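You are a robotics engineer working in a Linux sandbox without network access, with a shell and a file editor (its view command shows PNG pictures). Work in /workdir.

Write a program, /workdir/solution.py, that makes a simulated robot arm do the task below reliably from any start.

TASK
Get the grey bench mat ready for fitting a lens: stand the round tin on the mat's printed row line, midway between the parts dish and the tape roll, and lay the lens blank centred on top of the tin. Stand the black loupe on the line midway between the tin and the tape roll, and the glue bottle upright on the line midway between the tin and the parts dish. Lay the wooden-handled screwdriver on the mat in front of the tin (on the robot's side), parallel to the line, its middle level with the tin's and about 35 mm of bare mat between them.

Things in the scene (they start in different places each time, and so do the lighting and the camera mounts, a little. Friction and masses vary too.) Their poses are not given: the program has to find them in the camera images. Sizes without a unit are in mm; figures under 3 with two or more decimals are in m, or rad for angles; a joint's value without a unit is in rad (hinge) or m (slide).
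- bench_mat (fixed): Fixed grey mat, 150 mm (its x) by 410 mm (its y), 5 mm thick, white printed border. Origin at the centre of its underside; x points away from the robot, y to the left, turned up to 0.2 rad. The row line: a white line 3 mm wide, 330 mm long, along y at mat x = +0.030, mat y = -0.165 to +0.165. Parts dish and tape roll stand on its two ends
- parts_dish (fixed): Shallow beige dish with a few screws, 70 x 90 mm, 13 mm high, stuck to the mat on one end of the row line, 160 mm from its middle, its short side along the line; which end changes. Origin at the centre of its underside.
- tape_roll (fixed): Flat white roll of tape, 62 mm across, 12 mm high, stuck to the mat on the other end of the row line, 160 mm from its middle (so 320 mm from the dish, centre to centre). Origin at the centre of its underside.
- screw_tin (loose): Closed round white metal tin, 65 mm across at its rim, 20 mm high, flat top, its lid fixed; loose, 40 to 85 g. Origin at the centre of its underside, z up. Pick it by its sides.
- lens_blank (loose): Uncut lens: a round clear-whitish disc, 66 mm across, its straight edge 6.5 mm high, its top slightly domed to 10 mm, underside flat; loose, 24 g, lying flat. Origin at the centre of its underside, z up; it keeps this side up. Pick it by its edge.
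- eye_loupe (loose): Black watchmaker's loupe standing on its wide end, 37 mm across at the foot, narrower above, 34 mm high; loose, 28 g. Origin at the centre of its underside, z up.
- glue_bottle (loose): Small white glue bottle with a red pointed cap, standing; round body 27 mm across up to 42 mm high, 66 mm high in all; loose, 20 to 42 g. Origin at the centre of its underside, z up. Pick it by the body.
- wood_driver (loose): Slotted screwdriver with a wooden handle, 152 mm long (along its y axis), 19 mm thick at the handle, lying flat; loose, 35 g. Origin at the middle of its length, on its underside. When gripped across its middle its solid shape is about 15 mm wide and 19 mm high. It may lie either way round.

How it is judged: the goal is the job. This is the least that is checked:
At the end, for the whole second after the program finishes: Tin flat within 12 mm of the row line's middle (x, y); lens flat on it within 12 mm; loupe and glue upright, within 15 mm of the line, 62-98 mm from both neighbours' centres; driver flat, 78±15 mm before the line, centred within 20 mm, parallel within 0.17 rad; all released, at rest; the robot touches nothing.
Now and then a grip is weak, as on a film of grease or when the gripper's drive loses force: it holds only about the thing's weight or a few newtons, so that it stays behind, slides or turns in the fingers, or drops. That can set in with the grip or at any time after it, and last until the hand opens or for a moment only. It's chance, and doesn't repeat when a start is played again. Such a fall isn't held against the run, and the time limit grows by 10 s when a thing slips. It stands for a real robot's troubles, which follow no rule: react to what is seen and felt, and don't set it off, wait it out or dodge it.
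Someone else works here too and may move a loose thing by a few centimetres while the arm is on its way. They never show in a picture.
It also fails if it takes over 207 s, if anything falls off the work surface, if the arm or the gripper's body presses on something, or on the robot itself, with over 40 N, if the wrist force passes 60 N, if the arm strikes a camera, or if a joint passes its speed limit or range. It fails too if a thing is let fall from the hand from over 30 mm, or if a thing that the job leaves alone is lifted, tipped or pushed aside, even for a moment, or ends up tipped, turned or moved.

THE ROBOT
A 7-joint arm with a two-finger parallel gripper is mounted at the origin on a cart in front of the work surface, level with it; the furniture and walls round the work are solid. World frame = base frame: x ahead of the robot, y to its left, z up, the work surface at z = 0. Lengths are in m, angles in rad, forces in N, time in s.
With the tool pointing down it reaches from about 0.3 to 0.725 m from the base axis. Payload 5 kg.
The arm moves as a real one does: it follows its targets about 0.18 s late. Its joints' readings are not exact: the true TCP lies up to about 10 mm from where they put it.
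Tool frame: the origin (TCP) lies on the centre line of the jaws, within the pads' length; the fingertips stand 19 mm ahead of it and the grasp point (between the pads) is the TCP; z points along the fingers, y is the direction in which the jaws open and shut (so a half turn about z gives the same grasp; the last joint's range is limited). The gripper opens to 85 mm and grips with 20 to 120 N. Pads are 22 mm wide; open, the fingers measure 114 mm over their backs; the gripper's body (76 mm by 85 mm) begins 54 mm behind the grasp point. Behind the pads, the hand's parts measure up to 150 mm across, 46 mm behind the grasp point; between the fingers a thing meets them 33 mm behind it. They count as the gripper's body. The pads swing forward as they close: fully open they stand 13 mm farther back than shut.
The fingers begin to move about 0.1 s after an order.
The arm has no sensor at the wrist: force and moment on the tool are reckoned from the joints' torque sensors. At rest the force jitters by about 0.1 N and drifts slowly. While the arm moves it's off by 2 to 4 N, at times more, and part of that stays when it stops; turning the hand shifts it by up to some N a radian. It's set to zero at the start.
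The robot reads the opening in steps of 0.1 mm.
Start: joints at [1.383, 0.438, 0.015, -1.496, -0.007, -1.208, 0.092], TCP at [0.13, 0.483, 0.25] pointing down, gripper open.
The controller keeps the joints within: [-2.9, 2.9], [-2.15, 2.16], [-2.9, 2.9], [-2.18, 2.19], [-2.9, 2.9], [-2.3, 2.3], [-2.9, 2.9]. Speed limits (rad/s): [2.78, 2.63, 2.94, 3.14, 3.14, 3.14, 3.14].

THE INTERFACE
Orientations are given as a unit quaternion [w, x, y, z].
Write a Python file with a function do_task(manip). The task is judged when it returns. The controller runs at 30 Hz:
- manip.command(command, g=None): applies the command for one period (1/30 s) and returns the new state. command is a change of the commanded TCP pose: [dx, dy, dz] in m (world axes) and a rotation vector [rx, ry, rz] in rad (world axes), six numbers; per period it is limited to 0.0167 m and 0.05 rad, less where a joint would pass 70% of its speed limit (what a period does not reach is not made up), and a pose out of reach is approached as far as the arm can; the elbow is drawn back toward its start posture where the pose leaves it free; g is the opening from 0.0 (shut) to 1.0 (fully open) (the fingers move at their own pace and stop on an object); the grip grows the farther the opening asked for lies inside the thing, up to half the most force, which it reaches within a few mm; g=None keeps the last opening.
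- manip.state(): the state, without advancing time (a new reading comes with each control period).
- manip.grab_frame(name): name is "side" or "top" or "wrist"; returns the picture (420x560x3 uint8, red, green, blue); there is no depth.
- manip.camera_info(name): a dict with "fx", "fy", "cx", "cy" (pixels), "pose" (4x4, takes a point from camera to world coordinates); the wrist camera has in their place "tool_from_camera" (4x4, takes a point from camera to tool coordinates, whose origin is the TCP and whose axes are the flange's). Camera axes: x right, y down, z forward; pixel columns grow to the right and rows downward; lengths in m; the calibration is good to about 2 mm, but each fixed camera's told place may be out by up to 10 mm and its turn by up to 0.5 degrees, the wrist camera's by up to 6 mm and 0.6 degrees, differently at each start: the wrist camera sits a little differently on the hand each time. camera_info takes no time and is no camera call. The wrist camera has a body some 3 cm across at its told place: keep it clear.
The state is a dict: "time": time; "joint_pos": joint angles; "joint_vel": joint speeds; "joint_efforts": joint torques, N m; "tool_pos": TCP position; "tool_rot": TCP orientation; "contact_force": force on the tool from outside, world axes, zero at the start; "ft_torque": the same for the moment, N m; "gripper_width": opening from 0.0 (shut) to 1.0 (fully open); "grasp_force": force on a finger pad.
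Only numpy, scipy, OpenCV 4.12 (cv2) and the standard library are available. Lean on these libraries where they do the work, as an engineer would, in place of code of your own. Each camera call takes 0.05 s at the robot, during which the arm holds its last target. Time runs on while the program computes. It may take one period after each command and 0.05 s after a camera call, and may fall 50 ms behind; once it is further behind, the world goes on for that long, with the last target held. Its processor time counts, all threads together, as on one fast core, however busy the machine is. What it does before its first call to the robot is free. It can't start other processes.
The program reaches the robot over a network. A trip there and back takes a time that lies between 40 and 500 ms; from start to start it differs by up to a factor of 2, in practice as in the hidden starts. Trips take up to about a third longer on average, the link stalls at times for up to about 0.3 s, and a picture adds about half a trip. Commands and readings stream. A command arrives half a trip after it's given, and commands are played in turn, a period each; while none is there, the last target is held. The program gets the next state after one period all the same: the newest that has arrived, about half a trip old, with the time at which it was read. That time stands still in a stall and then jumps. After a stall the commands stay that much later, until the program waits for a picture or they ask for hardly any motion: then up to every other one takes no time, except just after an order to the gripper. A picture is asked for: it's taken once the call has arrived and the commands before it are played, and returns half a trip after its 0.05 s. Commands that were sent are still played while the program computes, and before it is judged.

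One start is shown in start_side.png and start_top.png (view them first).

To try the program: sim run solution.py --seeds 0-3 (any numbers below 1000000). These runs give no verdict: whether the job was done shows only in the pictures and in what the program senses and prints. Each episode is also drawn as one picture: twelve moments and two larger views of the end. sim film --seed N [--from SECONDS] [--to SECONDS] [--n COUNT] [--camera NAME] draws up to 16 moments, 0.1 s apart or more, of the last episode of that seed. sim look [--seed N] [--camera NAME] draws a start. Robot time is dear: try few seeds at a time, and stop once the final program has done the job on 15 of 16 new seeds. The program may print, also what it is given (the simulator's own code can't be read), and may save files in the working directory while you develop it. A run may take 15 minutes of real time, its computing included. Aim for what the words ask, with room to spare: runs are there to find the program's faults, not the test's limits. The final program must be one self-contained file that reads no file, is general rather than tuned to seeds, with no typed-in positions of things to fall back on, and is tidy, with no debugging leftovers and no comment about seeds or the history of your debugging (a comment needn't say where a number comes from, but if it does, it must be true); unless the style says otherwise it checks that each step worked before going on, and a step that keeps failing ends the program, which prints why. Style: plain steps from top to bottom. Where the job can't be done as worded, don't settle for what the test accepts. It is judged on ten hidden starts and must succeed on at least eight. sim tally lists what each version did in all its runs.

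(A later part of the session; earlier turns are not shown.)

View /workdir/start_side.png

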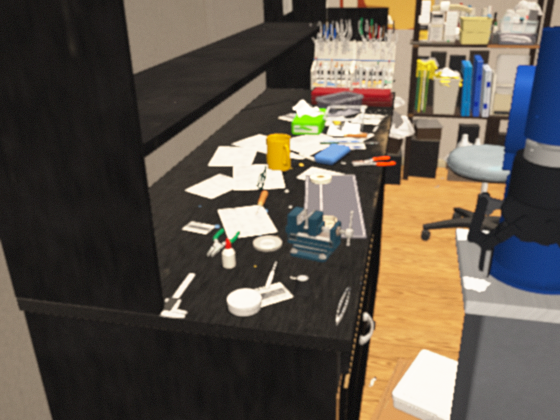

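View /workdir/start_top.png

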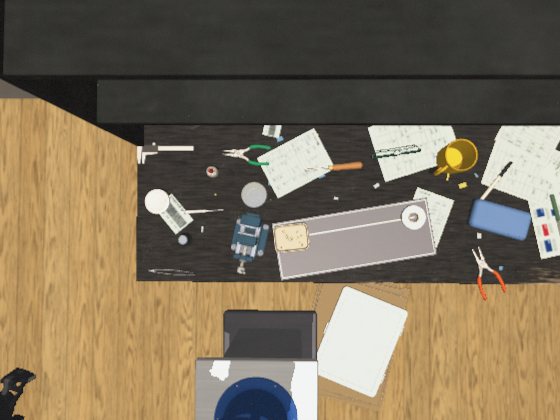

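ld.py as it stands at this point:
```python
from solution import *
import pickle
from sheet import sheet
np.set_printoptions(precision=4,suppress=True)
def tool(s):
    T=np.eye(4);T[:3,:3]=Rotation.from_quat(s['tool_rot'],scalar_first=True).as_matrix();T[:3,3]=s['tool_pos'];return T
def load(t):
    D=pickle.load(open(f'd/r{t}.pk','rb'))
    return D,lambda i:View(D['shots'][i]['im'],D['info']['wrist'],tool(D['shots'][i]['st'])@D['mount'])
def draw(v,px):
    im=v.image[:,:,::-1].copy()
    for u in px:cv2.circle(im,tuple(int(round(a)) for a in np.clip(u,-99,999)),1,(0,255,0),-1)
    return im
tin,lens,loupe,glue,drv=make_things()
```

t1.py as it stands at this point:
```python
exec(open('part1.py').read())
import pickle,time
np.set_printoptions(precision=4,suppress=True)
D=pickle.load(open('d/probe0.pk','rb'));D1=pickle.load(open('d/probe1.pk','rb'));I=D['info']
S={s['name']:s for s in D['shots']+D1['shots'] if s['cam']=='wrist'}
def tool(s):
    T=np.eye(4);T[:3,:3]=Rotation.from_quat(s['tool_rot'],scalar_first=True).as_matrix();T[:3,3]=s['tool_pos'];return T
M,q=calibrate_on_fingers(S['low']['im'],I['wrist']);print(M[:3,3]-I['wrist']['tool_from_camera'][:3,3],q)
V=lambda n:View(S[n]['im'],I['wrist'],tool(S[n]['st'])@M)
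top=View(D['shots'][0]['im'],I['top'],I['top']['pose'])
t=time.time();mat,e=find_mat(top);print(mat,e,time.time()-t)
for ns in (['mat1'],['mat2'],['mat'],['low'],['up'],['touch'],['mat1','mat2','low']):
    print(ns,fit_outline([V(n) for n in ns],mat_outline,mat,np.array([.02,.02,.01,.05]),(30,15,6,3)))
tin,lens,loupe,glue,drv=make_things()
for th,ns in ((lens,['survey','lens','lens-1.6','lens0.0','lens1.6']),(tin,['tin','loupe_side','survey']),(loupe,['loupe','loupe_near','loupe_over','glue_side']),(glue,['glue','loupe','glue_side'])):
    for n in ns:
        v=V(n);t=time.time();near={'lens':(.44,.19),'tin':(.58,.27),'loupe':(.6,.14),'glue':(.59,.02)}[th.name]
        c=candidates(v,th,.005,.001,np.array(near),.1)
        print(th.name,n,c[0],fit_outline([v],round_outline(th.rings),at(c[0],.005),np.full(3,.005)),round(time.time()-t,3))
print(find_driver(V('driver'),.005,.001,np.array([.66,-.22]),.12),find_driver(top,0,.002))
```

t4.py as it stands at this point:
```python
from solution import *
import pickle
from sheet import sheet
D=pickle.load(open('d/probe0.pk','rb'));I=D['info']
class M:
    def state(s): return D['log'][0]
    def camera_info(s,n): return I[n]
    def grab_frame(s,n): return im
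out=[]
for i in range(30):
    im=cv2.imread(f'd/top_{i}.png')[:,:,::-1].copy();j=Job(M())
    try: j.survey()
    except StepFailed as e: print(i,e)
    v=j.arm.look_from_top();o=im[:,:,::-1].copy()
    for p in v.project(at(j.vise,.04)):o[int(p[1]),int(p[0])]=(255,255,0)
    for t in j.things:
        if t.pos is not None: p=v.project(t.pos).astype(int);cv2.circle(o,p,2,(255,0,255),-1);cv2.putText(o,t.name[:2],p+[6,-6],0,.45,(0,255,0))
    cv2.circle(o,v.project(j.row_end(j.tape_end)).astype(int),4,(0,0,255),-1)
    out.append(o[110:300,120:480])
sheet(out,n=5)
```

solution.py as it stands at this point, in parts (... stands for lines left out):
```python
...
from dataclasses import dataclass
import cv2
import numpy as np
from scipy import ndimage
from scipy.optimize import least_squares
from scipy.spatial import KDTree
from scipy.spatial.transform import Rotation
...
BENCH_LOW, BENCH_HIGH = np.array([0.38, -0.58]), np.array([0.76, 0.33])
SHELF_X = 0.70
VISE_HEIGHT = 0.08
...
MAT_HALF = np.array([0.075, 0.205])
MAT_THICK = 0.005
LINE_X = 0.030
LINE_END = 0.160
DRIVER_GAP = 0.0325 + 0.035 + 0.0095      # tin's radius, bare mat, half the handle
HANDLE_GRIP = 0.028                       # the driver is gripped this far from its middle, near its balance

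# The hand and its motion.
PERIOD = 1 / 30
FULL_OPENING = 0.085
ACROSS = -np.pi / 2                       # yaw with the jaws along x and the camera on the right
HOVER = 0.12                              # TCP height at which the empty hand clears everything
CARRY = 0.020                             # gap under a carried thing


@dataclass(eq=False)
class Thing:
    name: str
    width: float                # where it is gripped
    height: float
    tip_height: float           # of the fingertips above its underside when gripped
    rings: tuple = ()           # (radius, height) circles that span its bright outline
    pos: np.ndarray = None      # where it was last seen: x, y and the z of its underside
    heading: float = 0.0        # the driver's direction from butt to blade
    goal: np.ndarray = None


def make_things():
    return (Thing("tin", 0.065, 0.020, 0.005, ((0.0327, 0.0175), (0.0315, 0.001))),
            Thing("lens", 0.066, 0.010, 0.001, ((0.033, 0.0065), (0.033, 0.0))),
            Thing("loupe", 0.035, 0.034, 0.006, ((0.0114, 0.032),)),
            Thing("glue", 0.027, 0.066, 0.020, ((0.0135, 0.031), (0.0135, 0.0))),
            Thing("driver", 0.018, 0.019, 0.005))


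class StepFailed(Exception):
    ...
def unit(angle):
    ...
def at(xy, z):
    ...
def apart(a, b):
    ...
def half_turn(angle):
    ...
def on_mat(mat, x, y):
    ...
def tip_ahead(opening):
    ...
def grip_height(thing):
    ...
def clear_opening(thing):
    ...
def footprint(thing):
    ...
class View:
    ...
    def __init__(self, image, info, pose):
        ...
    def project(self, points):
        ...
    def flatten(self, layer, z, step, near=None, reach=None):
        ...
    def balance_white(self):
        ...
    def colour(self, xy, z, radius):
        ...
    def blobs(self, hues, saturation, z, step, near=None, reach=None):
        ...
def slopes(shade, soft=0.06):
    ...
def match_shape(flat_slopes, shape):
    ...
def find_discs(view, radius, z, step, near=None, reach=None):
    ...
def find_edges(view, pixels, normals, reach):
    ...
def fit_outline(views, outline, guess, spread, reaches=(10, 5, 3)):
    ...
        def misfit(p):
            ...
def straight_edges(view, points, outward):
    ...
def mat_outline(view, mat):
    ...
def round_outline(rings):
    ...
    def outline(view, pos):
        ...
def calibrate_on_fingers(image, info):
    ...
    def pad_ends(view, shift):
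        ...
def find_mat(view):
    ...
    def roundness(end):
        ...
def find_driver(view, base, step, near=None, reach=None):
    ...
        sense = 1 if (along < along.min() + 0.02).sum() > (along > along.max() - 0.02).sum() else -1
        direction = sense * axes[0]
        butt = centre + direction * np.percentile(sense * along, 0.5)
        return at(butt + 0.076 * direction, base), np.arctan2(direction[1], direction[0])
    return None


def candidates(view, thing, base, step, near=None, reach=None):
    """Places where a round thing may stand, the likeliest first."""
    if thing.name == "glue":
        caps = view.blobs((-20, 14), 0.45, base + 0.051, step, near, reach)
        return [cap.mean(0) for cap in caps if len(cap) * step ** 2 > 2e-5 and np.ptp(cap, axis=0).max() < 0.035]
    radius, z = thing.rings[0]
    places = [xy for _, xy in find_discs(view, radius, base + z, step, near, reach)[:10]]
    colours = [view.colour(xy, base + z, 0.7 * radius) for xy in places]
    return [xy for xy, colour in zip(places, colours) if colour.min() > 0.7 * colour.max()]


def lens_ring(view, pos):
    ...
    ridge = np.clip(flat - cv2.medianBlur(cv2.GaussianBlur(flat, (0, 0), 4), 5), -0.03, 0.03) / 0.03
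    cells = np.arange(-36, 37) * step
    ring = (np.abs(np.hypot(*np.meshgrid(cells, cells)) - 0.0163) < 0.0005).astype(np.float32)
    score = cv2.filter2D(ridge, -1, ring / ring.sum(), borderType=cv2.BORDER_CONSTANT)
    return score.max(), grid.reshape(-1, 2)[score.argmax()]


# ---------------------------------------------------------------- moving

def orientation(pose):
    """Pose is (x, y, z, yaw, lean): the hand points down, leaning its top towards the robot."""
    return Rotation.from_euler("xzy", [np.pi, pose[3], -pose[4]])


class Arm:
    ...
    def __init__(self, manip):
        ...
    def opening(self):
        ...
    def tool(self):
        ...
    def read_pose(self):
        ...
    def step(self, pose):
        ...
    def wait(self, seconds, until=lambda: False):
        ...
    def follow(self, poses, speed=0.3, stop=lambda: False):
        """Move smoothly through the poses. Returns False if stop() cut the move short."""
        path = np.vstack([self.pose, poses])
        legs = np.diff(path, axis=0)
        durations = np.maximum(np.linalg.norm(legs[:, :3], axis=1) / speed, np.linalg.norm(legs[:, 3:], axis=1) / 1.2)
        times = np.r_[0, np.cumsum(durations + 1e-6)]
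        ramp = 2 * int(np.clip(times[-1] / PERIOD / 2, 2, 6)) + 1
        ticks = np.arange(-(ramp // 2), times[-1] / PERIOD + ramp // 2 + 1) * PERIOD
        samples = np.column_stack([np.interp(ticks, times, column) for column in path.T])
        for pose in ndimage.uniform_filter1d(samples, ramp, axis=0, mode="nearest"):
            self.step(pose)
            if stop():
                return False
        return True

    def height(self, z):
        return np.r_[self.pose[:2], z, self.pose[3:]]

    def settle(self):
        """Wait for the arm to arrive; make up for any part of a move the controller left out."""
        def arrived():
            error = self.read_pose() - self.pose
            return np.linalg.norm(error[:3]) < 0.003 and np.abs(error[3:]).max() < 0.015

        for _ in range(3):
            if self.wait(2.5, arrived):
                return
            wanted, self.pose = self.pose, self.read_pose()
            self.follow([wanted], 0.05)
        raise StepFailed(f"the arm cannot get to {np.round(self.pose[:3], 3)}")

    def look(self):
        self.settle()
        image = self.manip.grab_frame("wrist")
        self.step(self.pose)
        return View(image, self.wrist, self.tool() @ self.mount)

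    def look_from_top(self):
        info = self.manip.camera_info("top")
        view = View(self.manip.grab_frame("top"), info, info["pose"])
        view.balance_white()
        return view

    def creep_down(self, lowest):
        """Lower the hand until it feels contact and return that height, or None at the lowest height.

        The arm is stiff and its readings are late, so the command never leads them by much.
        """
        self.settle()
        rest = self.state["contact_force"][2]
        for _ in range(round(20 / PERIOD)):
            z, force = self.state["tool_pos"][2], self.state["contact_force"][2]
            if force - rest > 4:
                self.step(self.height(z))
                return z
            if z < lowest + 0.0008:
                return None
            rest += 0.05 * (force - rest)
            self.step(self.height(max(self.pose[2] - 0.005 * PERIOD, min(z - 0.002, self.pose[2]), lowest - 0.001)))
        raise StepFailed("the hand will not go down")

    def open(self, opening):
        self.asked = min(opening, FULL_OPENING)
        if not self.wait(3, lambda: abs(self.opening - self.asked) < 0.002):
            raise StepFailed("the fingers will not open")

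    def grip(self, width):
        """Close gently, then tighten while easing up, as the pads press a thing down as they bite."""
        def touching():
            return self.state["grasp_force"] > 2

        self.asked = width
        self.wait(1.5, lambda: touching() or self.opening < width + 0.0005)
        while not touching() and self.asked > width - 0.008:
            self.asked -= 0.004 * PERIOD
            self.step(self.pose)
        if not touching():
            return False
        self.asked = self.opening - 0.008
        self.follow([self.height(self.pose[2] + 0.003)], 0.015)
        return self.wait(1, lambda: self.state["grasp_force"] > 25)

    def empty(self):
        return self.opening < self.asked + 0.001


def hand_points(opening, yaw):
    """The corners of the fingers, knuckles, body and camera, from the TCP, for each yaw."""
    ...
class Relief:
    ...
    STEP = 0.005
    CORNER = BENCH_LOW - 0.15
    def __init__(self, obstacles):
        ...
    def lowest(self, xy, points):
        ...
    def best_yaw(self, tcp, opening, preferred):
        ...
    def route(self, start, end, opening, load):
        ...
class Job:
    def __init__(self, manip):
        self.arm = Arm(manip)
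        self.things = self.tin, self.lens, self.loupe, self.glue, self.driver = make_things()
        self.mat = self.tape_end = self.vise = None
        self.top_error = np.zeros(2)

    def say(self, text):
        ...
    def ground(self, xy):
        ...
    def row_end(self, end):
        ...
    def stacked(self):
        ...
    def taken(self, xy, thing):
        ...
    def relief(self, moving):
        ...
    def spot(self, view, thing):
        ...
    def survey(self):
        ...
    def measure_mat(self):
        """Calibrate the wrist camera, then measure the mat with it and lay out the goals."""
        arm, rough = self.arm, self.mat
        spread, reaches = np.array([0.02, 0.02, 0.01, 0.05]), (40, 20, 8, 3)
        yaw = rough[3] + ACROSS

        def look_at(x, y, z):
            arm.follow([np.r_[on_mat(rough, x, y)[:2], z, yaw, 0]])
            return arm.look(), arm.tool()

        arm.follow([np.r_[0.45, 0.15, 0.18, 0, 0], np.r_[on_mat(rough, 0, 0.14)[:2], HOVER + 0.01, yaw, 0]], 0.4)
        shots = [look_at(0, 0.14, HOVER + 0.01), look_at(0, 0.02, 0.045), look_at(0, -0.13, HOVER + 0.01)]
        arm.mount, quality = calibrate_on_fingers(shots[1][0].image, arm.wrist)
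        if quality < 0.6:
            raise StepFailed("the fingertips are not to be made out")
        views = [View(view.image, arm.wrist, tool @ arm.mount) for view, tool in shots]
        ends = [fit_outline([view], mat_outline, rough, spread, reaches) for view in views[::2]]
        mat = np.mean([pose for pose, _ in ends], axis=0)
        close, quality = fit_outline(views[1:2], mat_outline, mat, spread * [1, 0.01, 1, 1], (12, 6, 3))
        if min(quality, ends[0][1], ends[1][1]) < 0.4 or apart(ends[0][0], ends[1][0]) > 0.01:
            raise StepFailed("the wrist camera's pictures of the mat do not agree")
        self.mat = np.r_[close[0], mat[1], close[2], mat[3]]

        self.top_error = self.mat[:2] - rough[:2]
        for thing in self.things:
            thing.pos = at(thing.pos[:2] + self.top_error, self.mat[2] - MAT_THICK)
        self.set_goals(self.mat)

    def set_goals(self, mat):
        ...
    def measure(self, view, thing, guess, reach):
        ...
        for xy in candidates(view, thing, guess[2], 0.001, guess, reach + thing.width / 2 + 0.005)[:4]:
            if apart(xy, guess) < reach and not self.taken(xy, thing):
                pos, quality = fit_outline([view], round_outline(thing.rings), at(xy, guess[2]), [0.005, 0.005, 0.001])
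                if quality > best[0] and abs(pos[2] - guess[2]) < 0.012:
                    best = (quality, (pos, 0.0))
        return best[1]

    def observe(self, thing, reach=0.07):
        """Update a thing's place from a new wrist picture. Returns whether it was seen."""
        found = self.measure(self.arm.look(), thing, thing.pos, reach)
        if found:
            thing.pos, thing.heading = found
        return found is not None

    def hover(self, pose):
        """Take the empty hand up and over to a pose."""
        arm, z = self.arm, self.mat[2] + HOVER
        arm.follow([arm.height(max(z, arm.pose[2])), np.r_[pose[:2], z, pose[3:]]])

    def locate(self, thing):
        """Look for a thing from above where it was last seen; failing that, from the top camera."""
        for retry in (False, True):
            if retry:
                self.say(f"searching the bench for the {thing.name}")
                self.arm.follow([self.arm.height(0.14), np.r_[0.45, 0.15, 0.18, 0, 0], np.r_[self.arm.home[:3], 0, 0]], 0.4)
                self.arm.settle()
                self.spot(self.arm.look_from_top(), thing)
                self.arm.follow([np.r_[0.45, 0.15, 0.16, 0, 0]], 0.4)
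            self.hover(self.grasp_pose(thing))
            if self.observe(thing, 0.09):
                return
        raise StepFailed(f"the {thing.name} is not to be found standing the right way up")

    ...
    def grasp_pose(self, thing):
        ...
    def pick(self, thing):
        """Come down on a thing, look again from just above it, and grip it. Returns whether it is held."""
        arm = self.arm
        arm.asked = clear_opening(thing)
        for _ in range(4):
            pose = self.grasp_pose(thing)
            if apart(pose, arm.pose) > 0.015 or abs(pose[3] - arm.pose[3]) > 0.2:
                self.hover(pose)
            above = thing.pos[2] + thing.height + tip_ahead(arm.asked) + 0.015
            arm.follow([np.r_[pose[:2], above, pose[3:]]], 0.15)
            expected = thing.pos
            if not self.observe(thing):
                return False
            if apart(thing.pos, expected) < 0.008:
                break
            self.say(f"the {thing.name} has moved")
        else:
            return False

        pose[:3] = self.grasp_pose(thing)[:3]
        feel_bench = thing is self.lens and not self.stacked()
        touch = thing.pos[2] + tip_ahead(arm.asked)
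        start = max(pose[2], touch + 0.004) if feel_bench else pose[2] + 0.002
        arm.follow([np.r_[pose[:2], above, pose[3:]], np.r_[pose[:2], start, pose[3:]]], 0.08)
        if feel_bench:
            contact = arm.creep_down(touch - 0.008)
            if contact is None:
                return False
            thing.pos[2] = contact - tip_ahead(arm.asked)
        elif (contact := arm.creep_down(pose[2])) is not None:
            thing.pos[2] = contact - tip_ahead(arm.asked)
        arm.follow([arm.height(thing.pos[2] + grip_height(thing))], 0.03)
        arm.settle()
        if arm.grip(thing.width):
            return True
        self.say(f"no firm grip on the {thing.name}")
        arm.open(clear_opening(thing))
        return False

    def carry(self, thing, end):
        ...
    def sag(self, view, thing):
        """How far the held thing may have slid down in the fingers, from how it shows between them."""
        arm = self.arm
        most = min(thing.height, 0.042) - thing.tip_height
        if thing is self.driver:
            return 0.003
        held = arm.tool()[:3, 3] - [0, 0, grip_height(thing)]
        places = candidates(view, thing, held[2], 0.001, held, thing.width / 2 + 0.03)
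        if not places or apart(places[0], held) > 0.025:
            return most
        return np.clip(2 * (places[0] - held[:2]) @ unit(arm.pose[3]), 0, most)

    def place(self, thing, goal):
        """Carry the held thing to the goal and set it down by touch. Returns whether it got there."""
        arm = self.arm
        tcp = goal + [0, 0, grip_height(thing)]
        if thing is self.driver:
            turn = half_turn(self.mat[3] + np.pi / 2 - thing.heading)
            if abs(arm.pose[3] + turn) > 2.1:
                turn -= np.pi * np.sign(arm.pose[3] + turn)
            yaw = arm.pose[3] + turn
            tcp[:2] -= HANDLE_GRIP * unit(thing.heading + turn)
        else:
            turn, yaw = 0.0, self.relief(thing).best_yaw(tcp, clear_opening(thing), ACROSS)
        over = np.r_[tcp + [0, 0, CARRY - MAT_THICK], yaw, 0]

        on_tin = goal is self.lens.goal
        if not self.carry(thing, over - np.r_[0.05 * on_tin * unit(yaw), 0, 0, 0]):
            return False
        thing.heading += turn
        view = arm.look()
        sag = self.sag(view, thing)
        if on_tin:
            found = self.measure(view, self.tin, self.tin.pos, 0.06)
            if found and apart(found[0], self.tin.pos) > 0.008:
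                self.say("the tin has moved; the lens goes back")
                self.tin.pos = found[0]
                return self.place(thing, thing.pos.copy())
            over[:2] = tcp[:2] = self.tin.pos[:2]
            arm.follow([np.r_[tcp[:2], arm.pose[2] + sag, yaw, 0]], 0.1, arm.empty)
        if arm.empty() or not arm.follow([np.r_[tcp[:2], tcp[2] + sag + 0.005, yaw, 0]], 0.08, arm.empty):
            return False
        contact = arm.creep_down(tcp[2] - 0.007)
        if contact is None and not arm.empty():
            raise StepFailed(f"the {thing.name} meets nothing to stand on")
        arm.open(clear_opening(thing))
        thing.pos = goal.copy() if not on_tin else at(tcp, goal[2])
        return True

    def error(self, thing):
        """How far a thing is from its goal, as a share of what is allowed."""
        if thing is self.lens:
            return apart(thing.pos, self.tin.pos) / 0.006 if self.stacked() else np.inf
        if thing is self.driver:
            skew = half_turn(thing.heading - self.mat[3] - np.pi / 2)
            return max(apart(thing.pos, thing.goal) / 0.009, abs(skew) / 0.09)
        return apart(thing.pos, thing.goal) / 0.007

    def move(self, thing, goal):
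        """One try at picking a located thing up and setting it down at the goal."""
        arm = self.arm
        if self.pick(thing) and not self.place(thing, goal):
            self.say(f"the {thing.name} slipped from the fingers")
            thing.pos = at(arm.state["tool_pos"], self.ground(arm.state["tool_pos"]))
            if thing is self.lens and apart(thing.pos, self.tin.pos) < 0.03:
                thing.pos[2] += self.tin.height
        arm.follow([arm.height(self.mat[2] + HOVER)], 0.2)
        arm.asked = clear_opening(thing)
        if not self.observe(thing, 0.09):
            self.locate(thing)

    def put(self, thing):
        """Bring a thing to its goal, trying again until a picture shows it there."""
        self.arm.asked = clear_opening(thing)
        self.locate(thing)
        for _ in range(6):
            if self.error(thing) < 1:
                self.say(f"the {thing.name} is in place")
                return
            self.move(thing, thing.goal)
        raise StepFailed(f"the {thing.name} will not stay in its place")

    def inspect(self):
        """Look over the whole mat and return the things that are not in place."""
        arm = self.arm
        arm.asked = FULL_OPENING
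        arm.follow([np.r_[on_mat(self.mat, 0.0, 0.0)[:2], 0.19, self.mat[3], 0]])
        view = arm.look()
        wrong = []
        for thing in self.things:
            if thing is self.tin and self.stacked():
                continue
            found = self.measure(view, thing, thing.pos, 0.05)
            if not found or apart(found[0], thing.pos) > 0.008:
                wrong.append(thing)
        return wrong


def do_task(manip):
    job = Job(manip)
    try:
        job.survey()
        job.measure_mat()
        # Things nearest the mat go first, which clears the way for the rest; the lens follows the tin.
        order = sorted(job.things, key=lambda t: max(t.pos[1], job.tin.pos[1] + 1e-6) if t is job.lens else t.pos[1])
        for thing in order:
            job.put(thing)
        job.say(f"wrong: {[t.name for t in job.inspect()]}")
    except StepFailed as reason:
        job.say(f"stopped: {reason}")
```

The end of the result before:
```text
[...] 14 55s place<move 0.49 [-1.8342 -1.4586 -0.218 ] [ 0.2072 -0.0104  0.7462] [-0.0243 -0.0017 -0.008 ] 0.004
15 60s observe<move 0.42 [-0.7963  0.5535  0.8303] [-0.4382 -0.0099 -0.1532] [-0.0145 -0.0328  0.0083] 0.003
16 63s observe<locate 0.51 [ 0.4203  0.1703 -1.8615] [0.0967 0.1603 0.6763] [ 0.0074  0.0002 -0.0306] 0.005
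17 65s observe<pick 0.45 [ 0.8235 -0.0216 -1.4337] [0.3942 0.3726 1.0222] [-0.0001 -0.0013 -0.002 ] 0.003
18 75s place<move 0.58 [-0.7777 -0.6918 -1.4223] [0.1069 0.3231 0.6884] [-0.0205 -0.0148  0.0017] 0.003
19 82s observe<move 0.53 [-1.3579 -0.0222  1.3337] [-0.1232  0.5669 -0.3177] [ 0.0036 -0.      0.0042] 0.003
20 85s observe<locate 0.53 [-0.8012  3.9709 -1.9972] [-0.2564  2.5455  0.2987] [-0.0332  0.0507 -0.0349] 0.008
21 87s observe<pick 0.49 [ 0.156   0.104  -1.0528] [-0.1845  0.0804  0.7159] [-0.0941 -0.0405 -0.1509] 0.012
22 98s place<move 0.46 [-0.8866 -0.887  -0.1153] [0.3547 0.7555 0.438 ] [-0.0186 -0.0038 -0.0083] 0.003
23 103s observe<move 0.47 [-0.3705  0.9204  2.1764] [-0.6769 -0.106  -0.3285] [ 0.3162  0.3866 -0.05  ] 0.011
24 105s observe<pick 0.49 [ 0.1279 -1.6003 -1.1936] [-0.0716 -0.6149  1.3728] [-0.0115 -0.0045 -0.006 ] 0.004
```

```bash
cd /workdir; cat > t6.py <<'E'
from ld import *
I=pickle.load(open('d/probe0.pk','rb'))['info']['top'];out=[]
for i in range(30):
    v=View(cv2.imread(f'd/top_{i}.png')[:,:,::-1].copy(),I,I['pose']);v.balance_white()
    row=[];txt=[]
    for s,xy in find_discs(v,.0114,.032,.002)[:6]:
        f,g=v.flatten(v.image,.032,.0005,xy,.025);f=cv2.resize(f,(60,60))[:,:,::-1].copy()
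        sh,g=v.flatten(v.shade,.032,.001,xy,.025);r=apart(g,xy)
        a=sh[r<.008];b=sh[(r>.0135)&(r<.017)]
        c=v.colour(xy,.032,.008)
        f=np.vstack([f,np.zeros((40,60,3),'u1')])
        cv2.putText(f,f'{s:.2f}',(0,71),0,.4,(0,255,0));cv2.putText(f,f'{a.std():.2f}',(0,84),0,.4,(0,255,255));cv2.putText(f,f'{np.median(a)-np.median(b):.2f}',(0,97),0,.4,(255,255,0));row.append(f)
    out.append(np.hstack(row+[np.zeros((100,20,3),'u1')]))
sheet(out,n=5)
E
python3 t6.py
```

View /workdir/m.png

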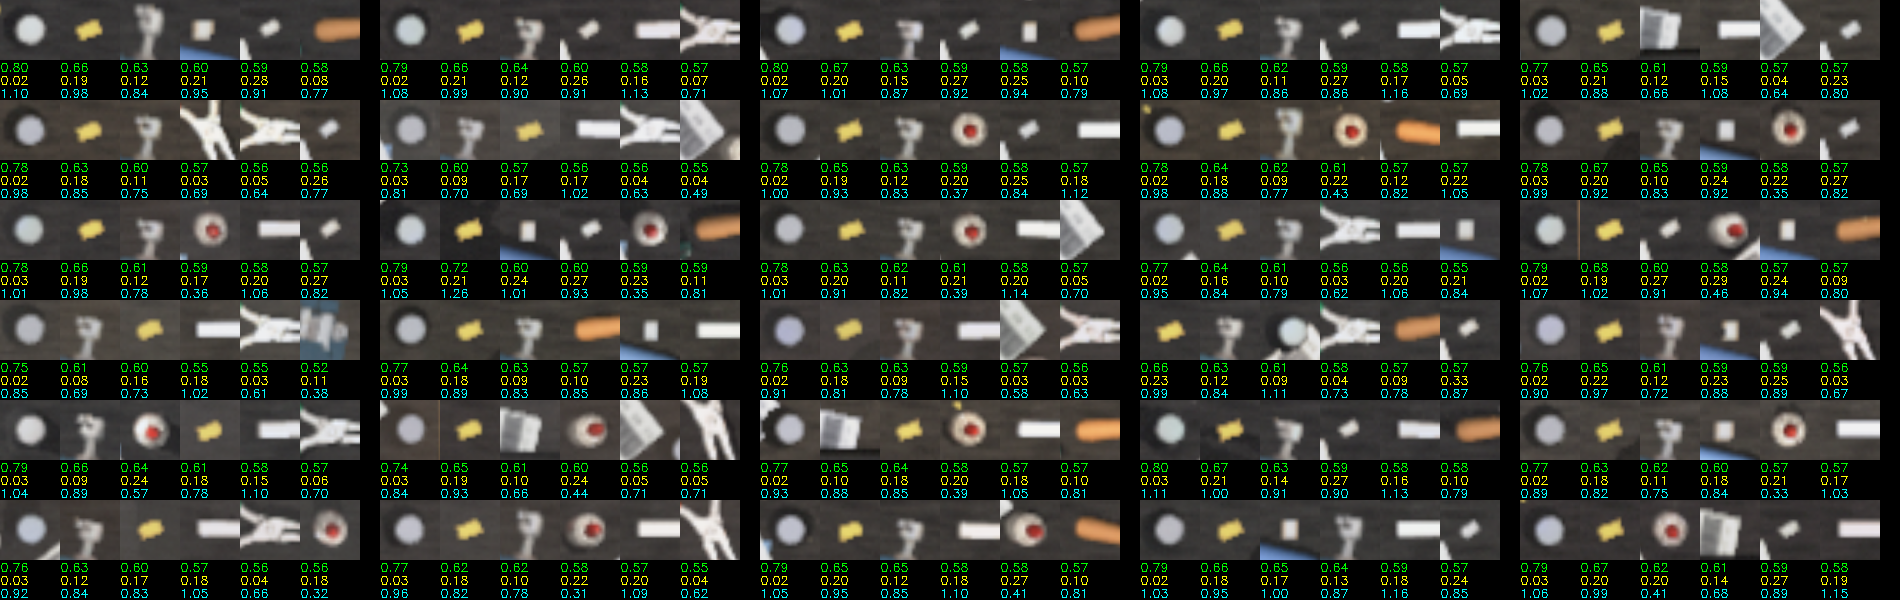

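```bash
cd /workdir; for s in $(seq 30 89); do p=$(sim look --seed $s --camera top | awk '{print $2}'); cp $p d/top_$s.png; done
cat > t6.py <<'E'
from ld import *
I=pickle.load(open('d/probe0.pk','rb'))['info']['top'];out=[]
def rim(view,xy,z):
    centres=xy+np.mgrid[-3:4,-3:4].reshape(2,-1).T*.001
    rays=unit(np.arange(16)*np.pi/8)[:,None]*np.array([.002,.005,.008,.0115,.013,.0145,.016])[:,None]
    px=view.project(at(centres[:,None,None]+rays,z))
    g=ndimage.map_coordinates(np.log(view.image.min(2)+15.),[px[...,1],px[...,0]],order=1,mode='nearest')
    disc=g[...,:3];dark=g[...,3:].min(-1)
    return (np.clip((disc.mean((1,2))[:,None]-dark)/.15,-1,1).mean(1)-5*disc.std((1,2))).max()
for i in range(90):
    v=View(cv2.imread(f'd/top_{i}.png')[:,:,::-1].copy(),I,I['pose']);v.balance_white()
    row=[];C=[(s,rim(v,xy,.032),xy) for s,xy in find_discs(v,.0114,.032,.002)[:40]]
    top=C[0][0];C.sort(key=lambda c:-c[0]-c[1]*.5)
    if top>.72 and C[0][0]==top and C[0][0]+C[0][1]*.5-C[1][0]-C[1][1]*.5>.25: continue
    for s,r,xy in C[:5]:
        f,g=v.flatten(v.image,.032,.0005,xy,.025);f=cv2.resize(f,(60,60))[:,:,::-1].copy()
        f=np.vstack([f,np.zeros((40,60,3),'u1')])
        cv2.putText(f,f'{s:.2f}',(0,71),0,.4,(0,255,0));cv2.putText(f,f'{r:.2f}',(0,84),0,.4,(0,255,255));cv2.putText(f,f'{i}',(0,97),0,.4,(255,255,0));row.append(f)
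    out.append(np.hstack(row+[np.zeros((100,20,3),'u1')]))
sheet(out,n=4)
E
python3 t6.py
```

View /workdir/m.png

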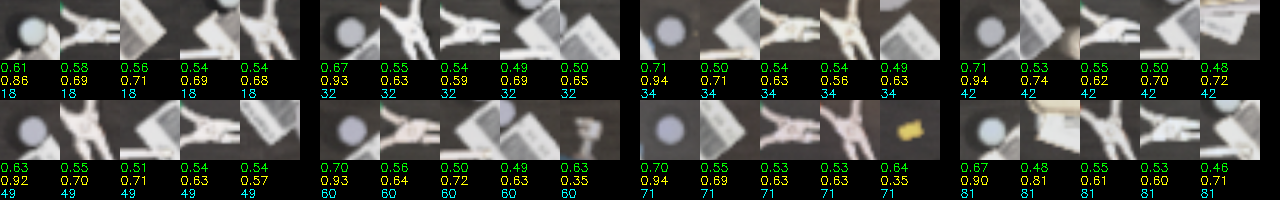

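```bash
cd /workdir; python3 - <<'E'
s=open('solution.py').read()
def rep(a,b):
    global s
    assert s.count(a)==1,(s.count(a),a)
    s=s.replace(a,b)
def between(a,b,new):
    global s
    i=s.index(a);j=s.index(b,i) if b else len(s);s=s[:i]+new+s[j:]
rep('Thing("driver", 0.018, 0.019, 0.005)','Thing("driver", 0.017, 0.019, 0.005)')
rep("    goal: np.ndarray = None\n","    goal: np.ndarray = None\n")
between("def candidates(","# ---------------------------------------------------------------- moving",'''def dark_rim(view, centre):
    """How much a spot looks like the loupe's glass: even, and darker all the way round it."""
    centres = centre[:2] + np.mgrid[-3:4, -3:4].reshape(2, -1).T * 0.001
    rays = unit(np.arange(16) * np.pi / 8)[:, None] * np.array([2, 5, 8, 11.5, 13, 14.5, 16])[:, None] * 0.001
    pixels = view.project(at(centres[:, None, None] + rays, centre[2])).astype(np.float32)
    colours = cv2.remap(view.image, pixels.reshape(len(centres), -1, 2), None, cv2.INTER_LINEAR)
    shade = np.log(colours.min(2) + 15.0).reshape(pixels.shape[:3])
    glass, rim = shade[..., :3], shade[..., 3:].min(2)
    return (np.clip((glass.mean((1, 2))[:, None] - rim) / 0.15, -1, 1).mean(1) - 5 * glass.std((1, 2))).max()


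def candidates(view, thing, base, step, near=None, reach=None):
    """Places where a round thing may stand, the likeliest first."""
    if thing.name == "glue":
        caps = view.blobs((-20, 14), 0.45, base + 0.051, step, near, reach)
        return [cap.mean(0) for cap in caps if len(cap) * step ** 2 > 2e-5 and np.ptp(cap, axis=0).max() < 0.035]
    radius, z = thing.rings[0]
    discs = find_discs(view, radius, base + z, step, near, reach)[:30]
    if thing.name == "loupe":
        discs.sort(key=lambda disc: -disc[0] - dark_rim(view, at(disc[1], base + z)))
    colours = [view.colour(xy, base + z, 0.7 * radius) for _, xy in discs[:8]]
    return [xy for (_, xy), colour in zip(discs, colours) if colour.min() > 0.6 * colour.max()]


''')
rep('''        for pose in ndimage.uniform_filter1d(samples, ramp, axis=0, mode="nearest"):
''','''        for size in (ramp, 5):
            samples = ndimage.uniform_filter1d(samples, size, axis=0, mode="nearest")
        for pose in samples:
''')
rep("np.arange(-(ramp // 2), times[-1] / PERIOD + ramp // 2 + 1)","np.arange(-(ramp // 2) - 1, times[-1] / PERIOD + ramp // 2 + 3)")
between("    def settle(","    def look(",'''    def settle(self):
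        """Wait for the arm to arrive and stand still; make up for any part of a move that was left out."""
        track = {}

        def arrived():
            now, pose = self.state["time"], self.read_pose()
            track[now] = pose[:3]
            recent = [pos for time, pos in track.items() if time > now - 0.11]
            return (len(recent) > 2 and np.ptp(recent, axis=0).max() < 0.0008
                    and np.linalg.norm((pose - self.pose)[:3]) < 0.003 and np.abs(pose - self.pose)[3:].max() < 0.015)

        for _ in range(3):
            if self.wait(2.5, arrived):
                return
            wanted, self.pose = self.pose, self.read_pose()
            self.follow([wanted], 0.01)
        raise StepFailed(f"the arm cannot get to {np.round(self.pose[:3], 3)}")

''')
between("    def creep_down(","    def open(",'''    def creep_down(self, lowest):
        """Lower the hand until it feels contact and return that height, or None at the lowest height.

        The arm is stiff and its readings are late, so the command never leads them by much.
        """
        rest = self.state["contact_force"][2]
        self.wait(2.5, lambda: self.state["tool_pos"][2] < self.pose[2] + 0.002
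                  or self.state["contact_force"][2] - rest > 8)
        for _ in range(round(20 / PERIOD)):
            z, force = self.state["tool_pos"][2], self.state["contact_force"][2]
            if force - rest > 4.5:
                self.step(self.height(z + 0.0003))
                return z
            if z < lowest + 0.0008:
                return None
            rest += 0.03 * (force - rest)
            self.step(self.height(max(self.pose[2] - 0.005 * PERIOD, min(z - 0.0022, self.pose[2]), lowest - 0.001)))
        raise StepFailed("the hand will not go down")

''')
between("    def grip(","    def empty(",'''    def grip(self, width):
        """Close gently, then tighten while easing up, as the pads press a thing down as they bite."""
        self.asked = min(self.asked, width + 0.010)
        while self.state["grasp_force"] < 2:
            if self.asked < width - 0.009:
                return False
            self.asked -= (0.018 if self.asked > width else 0.005) * PERIOD
            self.step(self.pose)
        if self.opening > width + 0.005:
            return False
        self.asked = self.opening - 0.008
        self.follow([self.height(self.pose[2] + 0.003)], 0.015)
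        return self.wait(1.5, lambda: self.state["grasp_force"] > 25)

''')
rep("        self.mat = self.tape_end = self.vise = None\n","        self.mat = self.tape_end = self.vise = self.lens_home = None\n")
between("        arm.follow([np.r_[0.45, 0.15, 0.18, 0, 0], np.r_[on_mat","    def observe(",'''        arm.follow([GATE, np.r_[on_mat(rough, 0, 0.14)[:2], HOVER + 0.01, yaw, 0]], 0.4)
        shots = [look_at(0, 0.14, HOVER + 0.01), look_at(0, -0.13, HOVER + 0.01), look_at(0, 0, 0.045)]
        arm.mount, quality = calibrate_on_fingers(shots[2][0].image, arm.wrist)
        if quality < 0.6:
            raise StepFailed("the fingertips are not to be made out")
        views = [View(view.image, arm.wrist, tool @ arm.mount) for view, tool in shots]
        ends, qualities = zip(*[fit_outline([view], mat_outline, rough, spread, reaches) for view in views[:2]])
        if min(qualities) < 0.4 or apart(*ends) > 0.015:
            raise StepFailed("the wrist camera's pictures of the mat do not agree")
        self.mat = mat = np.mean(ends, axis=0)

        touch = mat[2] + tip_ahead(FULL_OPENING)
        arm.follow([arm.height(touch + 0.007)], 0.06)
        contact = arm.creep_down(touch - 0.010)
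        if contact is None:
            raise StepFailed("the fingers do not find the mat")
        mat[2] = contact - tip_ahead(FULL_OPENING)

        self.top_error = mat[:2] - rough[:2]
        for thing in self.things:
            thing.pos = at(thing.pos[:2] + self.top_error, mat[2] - MAT_THICK)
        self.lens_home = self.lens.pos.copy()
        self.tin.goal = on_mat(mat, LINE_X, 0.0)
        self.lens.goal = self.tin.goal + [0, 0, self.tin.height]
        self.loupe.goal = on_mat(mat, LINE_X, self.tape_end * LINE_END / 2)
        self.glue.goal = on_mat(mat, LINE_X, -self.tape_end * LINE_END / 2)
        self.driver.goal = on_mat(mat, LINE_X - DRIVER_GAP, 0.0)

    def measure(self, view, thing, near, reach):
        """A thing's position and heading in a wrist picture, within reach of a place, or None."""
        base = self.ground(near)
        if thing is self.driver:
            found = find_driver(view, base, 0.001, near, reach + 0.08)
            return found and find_driver(view, self.ground(found[0]), 0.001, found[0], 0.09)
        options = []
        for xy in candidates(view, thing, base, 0.001, near, reach + thing.width / 2 + 0.005)[:4]:
            if apart(xy, near) < reach and not self.taken(xy, thing):
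                options.append(at(xy, self.ground(xy)))
        if thing is self.lens and apart(near, self.tin.pos) < 0.04:
            top = self.ground(self.tin.pos) + self.tin.height
            options += [at(xy, top) for xy in candidates(view, thing, top, 0.001, self.tin.pos, 0.07)[:1]]
        best = (-np.inf, None)
        for guess in options:
            pos, quality = fit_outline([view], round_outline(thing.rings), guess, [0.005, 0.005, 0.002])
            misfit = abs(pos[2] - guess[2])
            score = quality - 20 * misfit - 2 * apart(pos, near)
            if quality > 0.4 and misfit < 0.008 and score > best[0]:
                best = (score, (pos, 0.0))
        return best[1]

''')
rep("CARRY = 0.020 ","GATE = np.array([0.45, 0.15, 0.18, 0.0, 0.0])  # a pose on the way between the start and the bench\nCARRY = 0.020 ")
rep("np.r_[0.45, 0.15, 0.18, 0, 0], np.r_[self.arm.home","GATE, np.r_[self.arm.home")
rep("[np.r_[0.45, 0.15, 0.16, 0, 0]]","[GATE]")
rep("arm.follow([arm.height(max(z, arm.pose[2])), np.r_[pose[:2], z, pose[3:]]])","arm.follow([arm.height(max(z, arm.pose[2]))], 0.2)\n        arm.follow([np.r_[pose[:2], z, pose[3:]]])") if False else None
between("        pose[:3] = self.grasp_pose(thing)[:3]","        if arm.grip(",'''        # The lens is so thin that the fingertips first feel for the bench beside it.
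        pose[:3] = self.grasp_pose(thing)[:3]
        fingers = tip_ahead(arm.asked) + (arm.asked / 2 + 0.007) * np.sin(pose[4])
        feel = thing is self.lens and not self.stacked()
        start = thing.pos[2] + fingers + 0.005 if feel else pose[2] + 0.003
        arm.follow([np.r_[pose[:2], above, pose[3:]], np.r_[pose[:2], start, pose[3:]]], 0.06)
        contact = arm.creep_down(start - 0.015 if feel else pose[2])
        if contact is not None:
            thing.pos[2] = contact - fingers
        elif feel:
            return False
        arm.follow([arm.height(thing.pos[2] + grip_height(thing))], 0.03)
        arm.settle()
''')
between("        places = candidates(view, thing, held[2]","    def place(",'''        if thing is self.tin:
            pos, quality = fit_outline([view], round_outline(thing.rings), held, [1e-4, 1e-4, 0.02], (25, 10, 3))
            shift = np.linalg.norm(pos - held)
            return min(shift, most) if quality > 0.3 and shift < 0.004 else most
        places = candidates(view, thing, held[2], 0.001, held, thing.width / 2 + 0.03)
        if thing is self.lens or not places or apart(places[0], held) > 0.025:
            return most
        return np.clip(2 * (places[0] - held[:2]) @ unit(arm.pose[3]), 0, most)

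''')
between("        if on_tin:\n","    def error(",'''        if on_tin:
            seen = (self.measure(view, self.tin, self.tin.pos, 0.06) or [self.tin.pos])[0]
            if apart(seen, self.tin.pos) > 0.008:
                self.say("the tin has moved; the lens goes back")
                self.tin.pos = seen
                return self.place(thing, self.lens_home)
            tcp[:2] = seen[:2]
            arm.follow([np.r_[tcp[:2], arm.pose[2], yaw, 0]], 0.1, arm.empty)
        start = min(tcp[2] + sag + 0.005, arm.pose[2])
        if arm.empty() or not arm.follow([arm.height(start)], 0.06, arm.empty):
            return False
        if arm.creep_down(tcp[2] - 0.008) is None and not arm.empty():
            raise StepFailed(f"the {thing.name} meets nothing to stand on")
        arm.open(clear_opening(thing))
        thing.pos = goal.copy()
        return True

''')
rep("self.tin.pos) / 0.006 if","self.tin.pos) / 0.008 if")
rep('''            if thing is self.lens and apart(thing.pos, self.tin.pos) < 0.03:
                thing.pos[2] += self.tin.height
''','')
between("    def put(",None,'''    def put(self, thing):
        """Bring a thing to its goal, trying again until a picture shows it there."""
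        if thing is self.tin and self.stacked():
            self.locate(self.lens)
            self.move(self.lens, self.lens_home)
        self.locate(thing)
        for _ in range(6):
            if self.error(thing) < 1:
                self.say(f"the {thing.name} is in place")
                return
            if thing is self.lens and self.error(self.tin) >= 1:
                self.put(self.tin)
                self.locate(thing)
            self.move(thing, thing.goal)
        raise StepFailed(f"the {thing.name} will not stay in its place")

    def inspect(self):
        """Look over the whole mat and return the things that are no longer where they were put."""
        self.arm.asked = FULL_OPENING
        self.arm.follow([np.r_[on_mat(self.mat, 0.02, 0.0)[:2], 0.17, self.mat[3], 0]])
        view = self.arm.look()
        moved = []
        for thing in (self.driver, self.loupe, self.glue, self.lens):
            found = self.measure(view, thing, thing.pos, 0.05)
            if not found or apart(found[0], thing.goal) > 0.011:
                moved.append(thing)
        return moved


def do_task(manip):
    job = Job(manip)
    try:
        job.survey()
        job.measure_mat()
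        # Things nearest the mat go first, which clears the way for the rest; the lens follows the tin.
        todo = sorted(job.things, key=lambda t: max(t.pos[1], job.tin.pos[1] + 1e-6) if t is job.lens else t.pos[1])
        for _ in range(3):
            for thing in todo:
                job.put(thing)
            todo = job.inspect()
            if not todo:
                job.say("done: everything is in place")
                return
        raise StepFailed("not in place: " + ", ".join(thing.name for thing in todo))
    except StepFailed as reason:
        job.say(f"stopped: {reason}")
''')
rep('''        for retry in (False, True):
''','''        self.arm.asked = clear_opening(thing)
        for retry in (False, True):
''')
open('solution.py','w').write(s)
E
sed -i 's/range(30)/range(30,90)/; s/sheet(out,n=5)/sheet(out,n=6)/' t4.py; python3 t4.py; cat solution.py wrap.py > dev.py; sim run dev.py --seeds 0-2
```

View /workdir/m.png

```text
seed 0: stopped at 13.58 s: the force at the wrist passed 60 N (13.58 s, 0.4 s of it while the program computed)
  peaks (forces smoothed over 0.04 s; joint_speed as a share of its limit): {'wrist_N': 64.81, 'joint_speed': 0.3}
  printed:
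    log 344887
seed 1: stopped at 14.79 s: the force at the wrist passed 60 N (14.79 s, 0.46 s of it while the program computed)
  peaks (forces smoothed over 0.04 s; joint_speed as a share of its limit): {'wrist_N': 75.4, 'joint_speed': 0.29}
  printed:
    log 174011
seed 2: stopped at 13.83 s: the force at the wrist passed 60 N (13.83 s, 0.42 s of it while the program computed)
  peaks (forces smoothed over 0.04 s; joint_speed as a share of its limit): {'wrist_N': 65.2, 'joint_speed': 0.3}
  printed:
    log 952503
seed 0 drawn, picture: /workdir/pics/film_7_0.png
seed 1 drawn, picture: /workdir/pics/film_7_1.png
seed 2 drawn, picture: /workdir/pics/film_7_2.png
3 run
```

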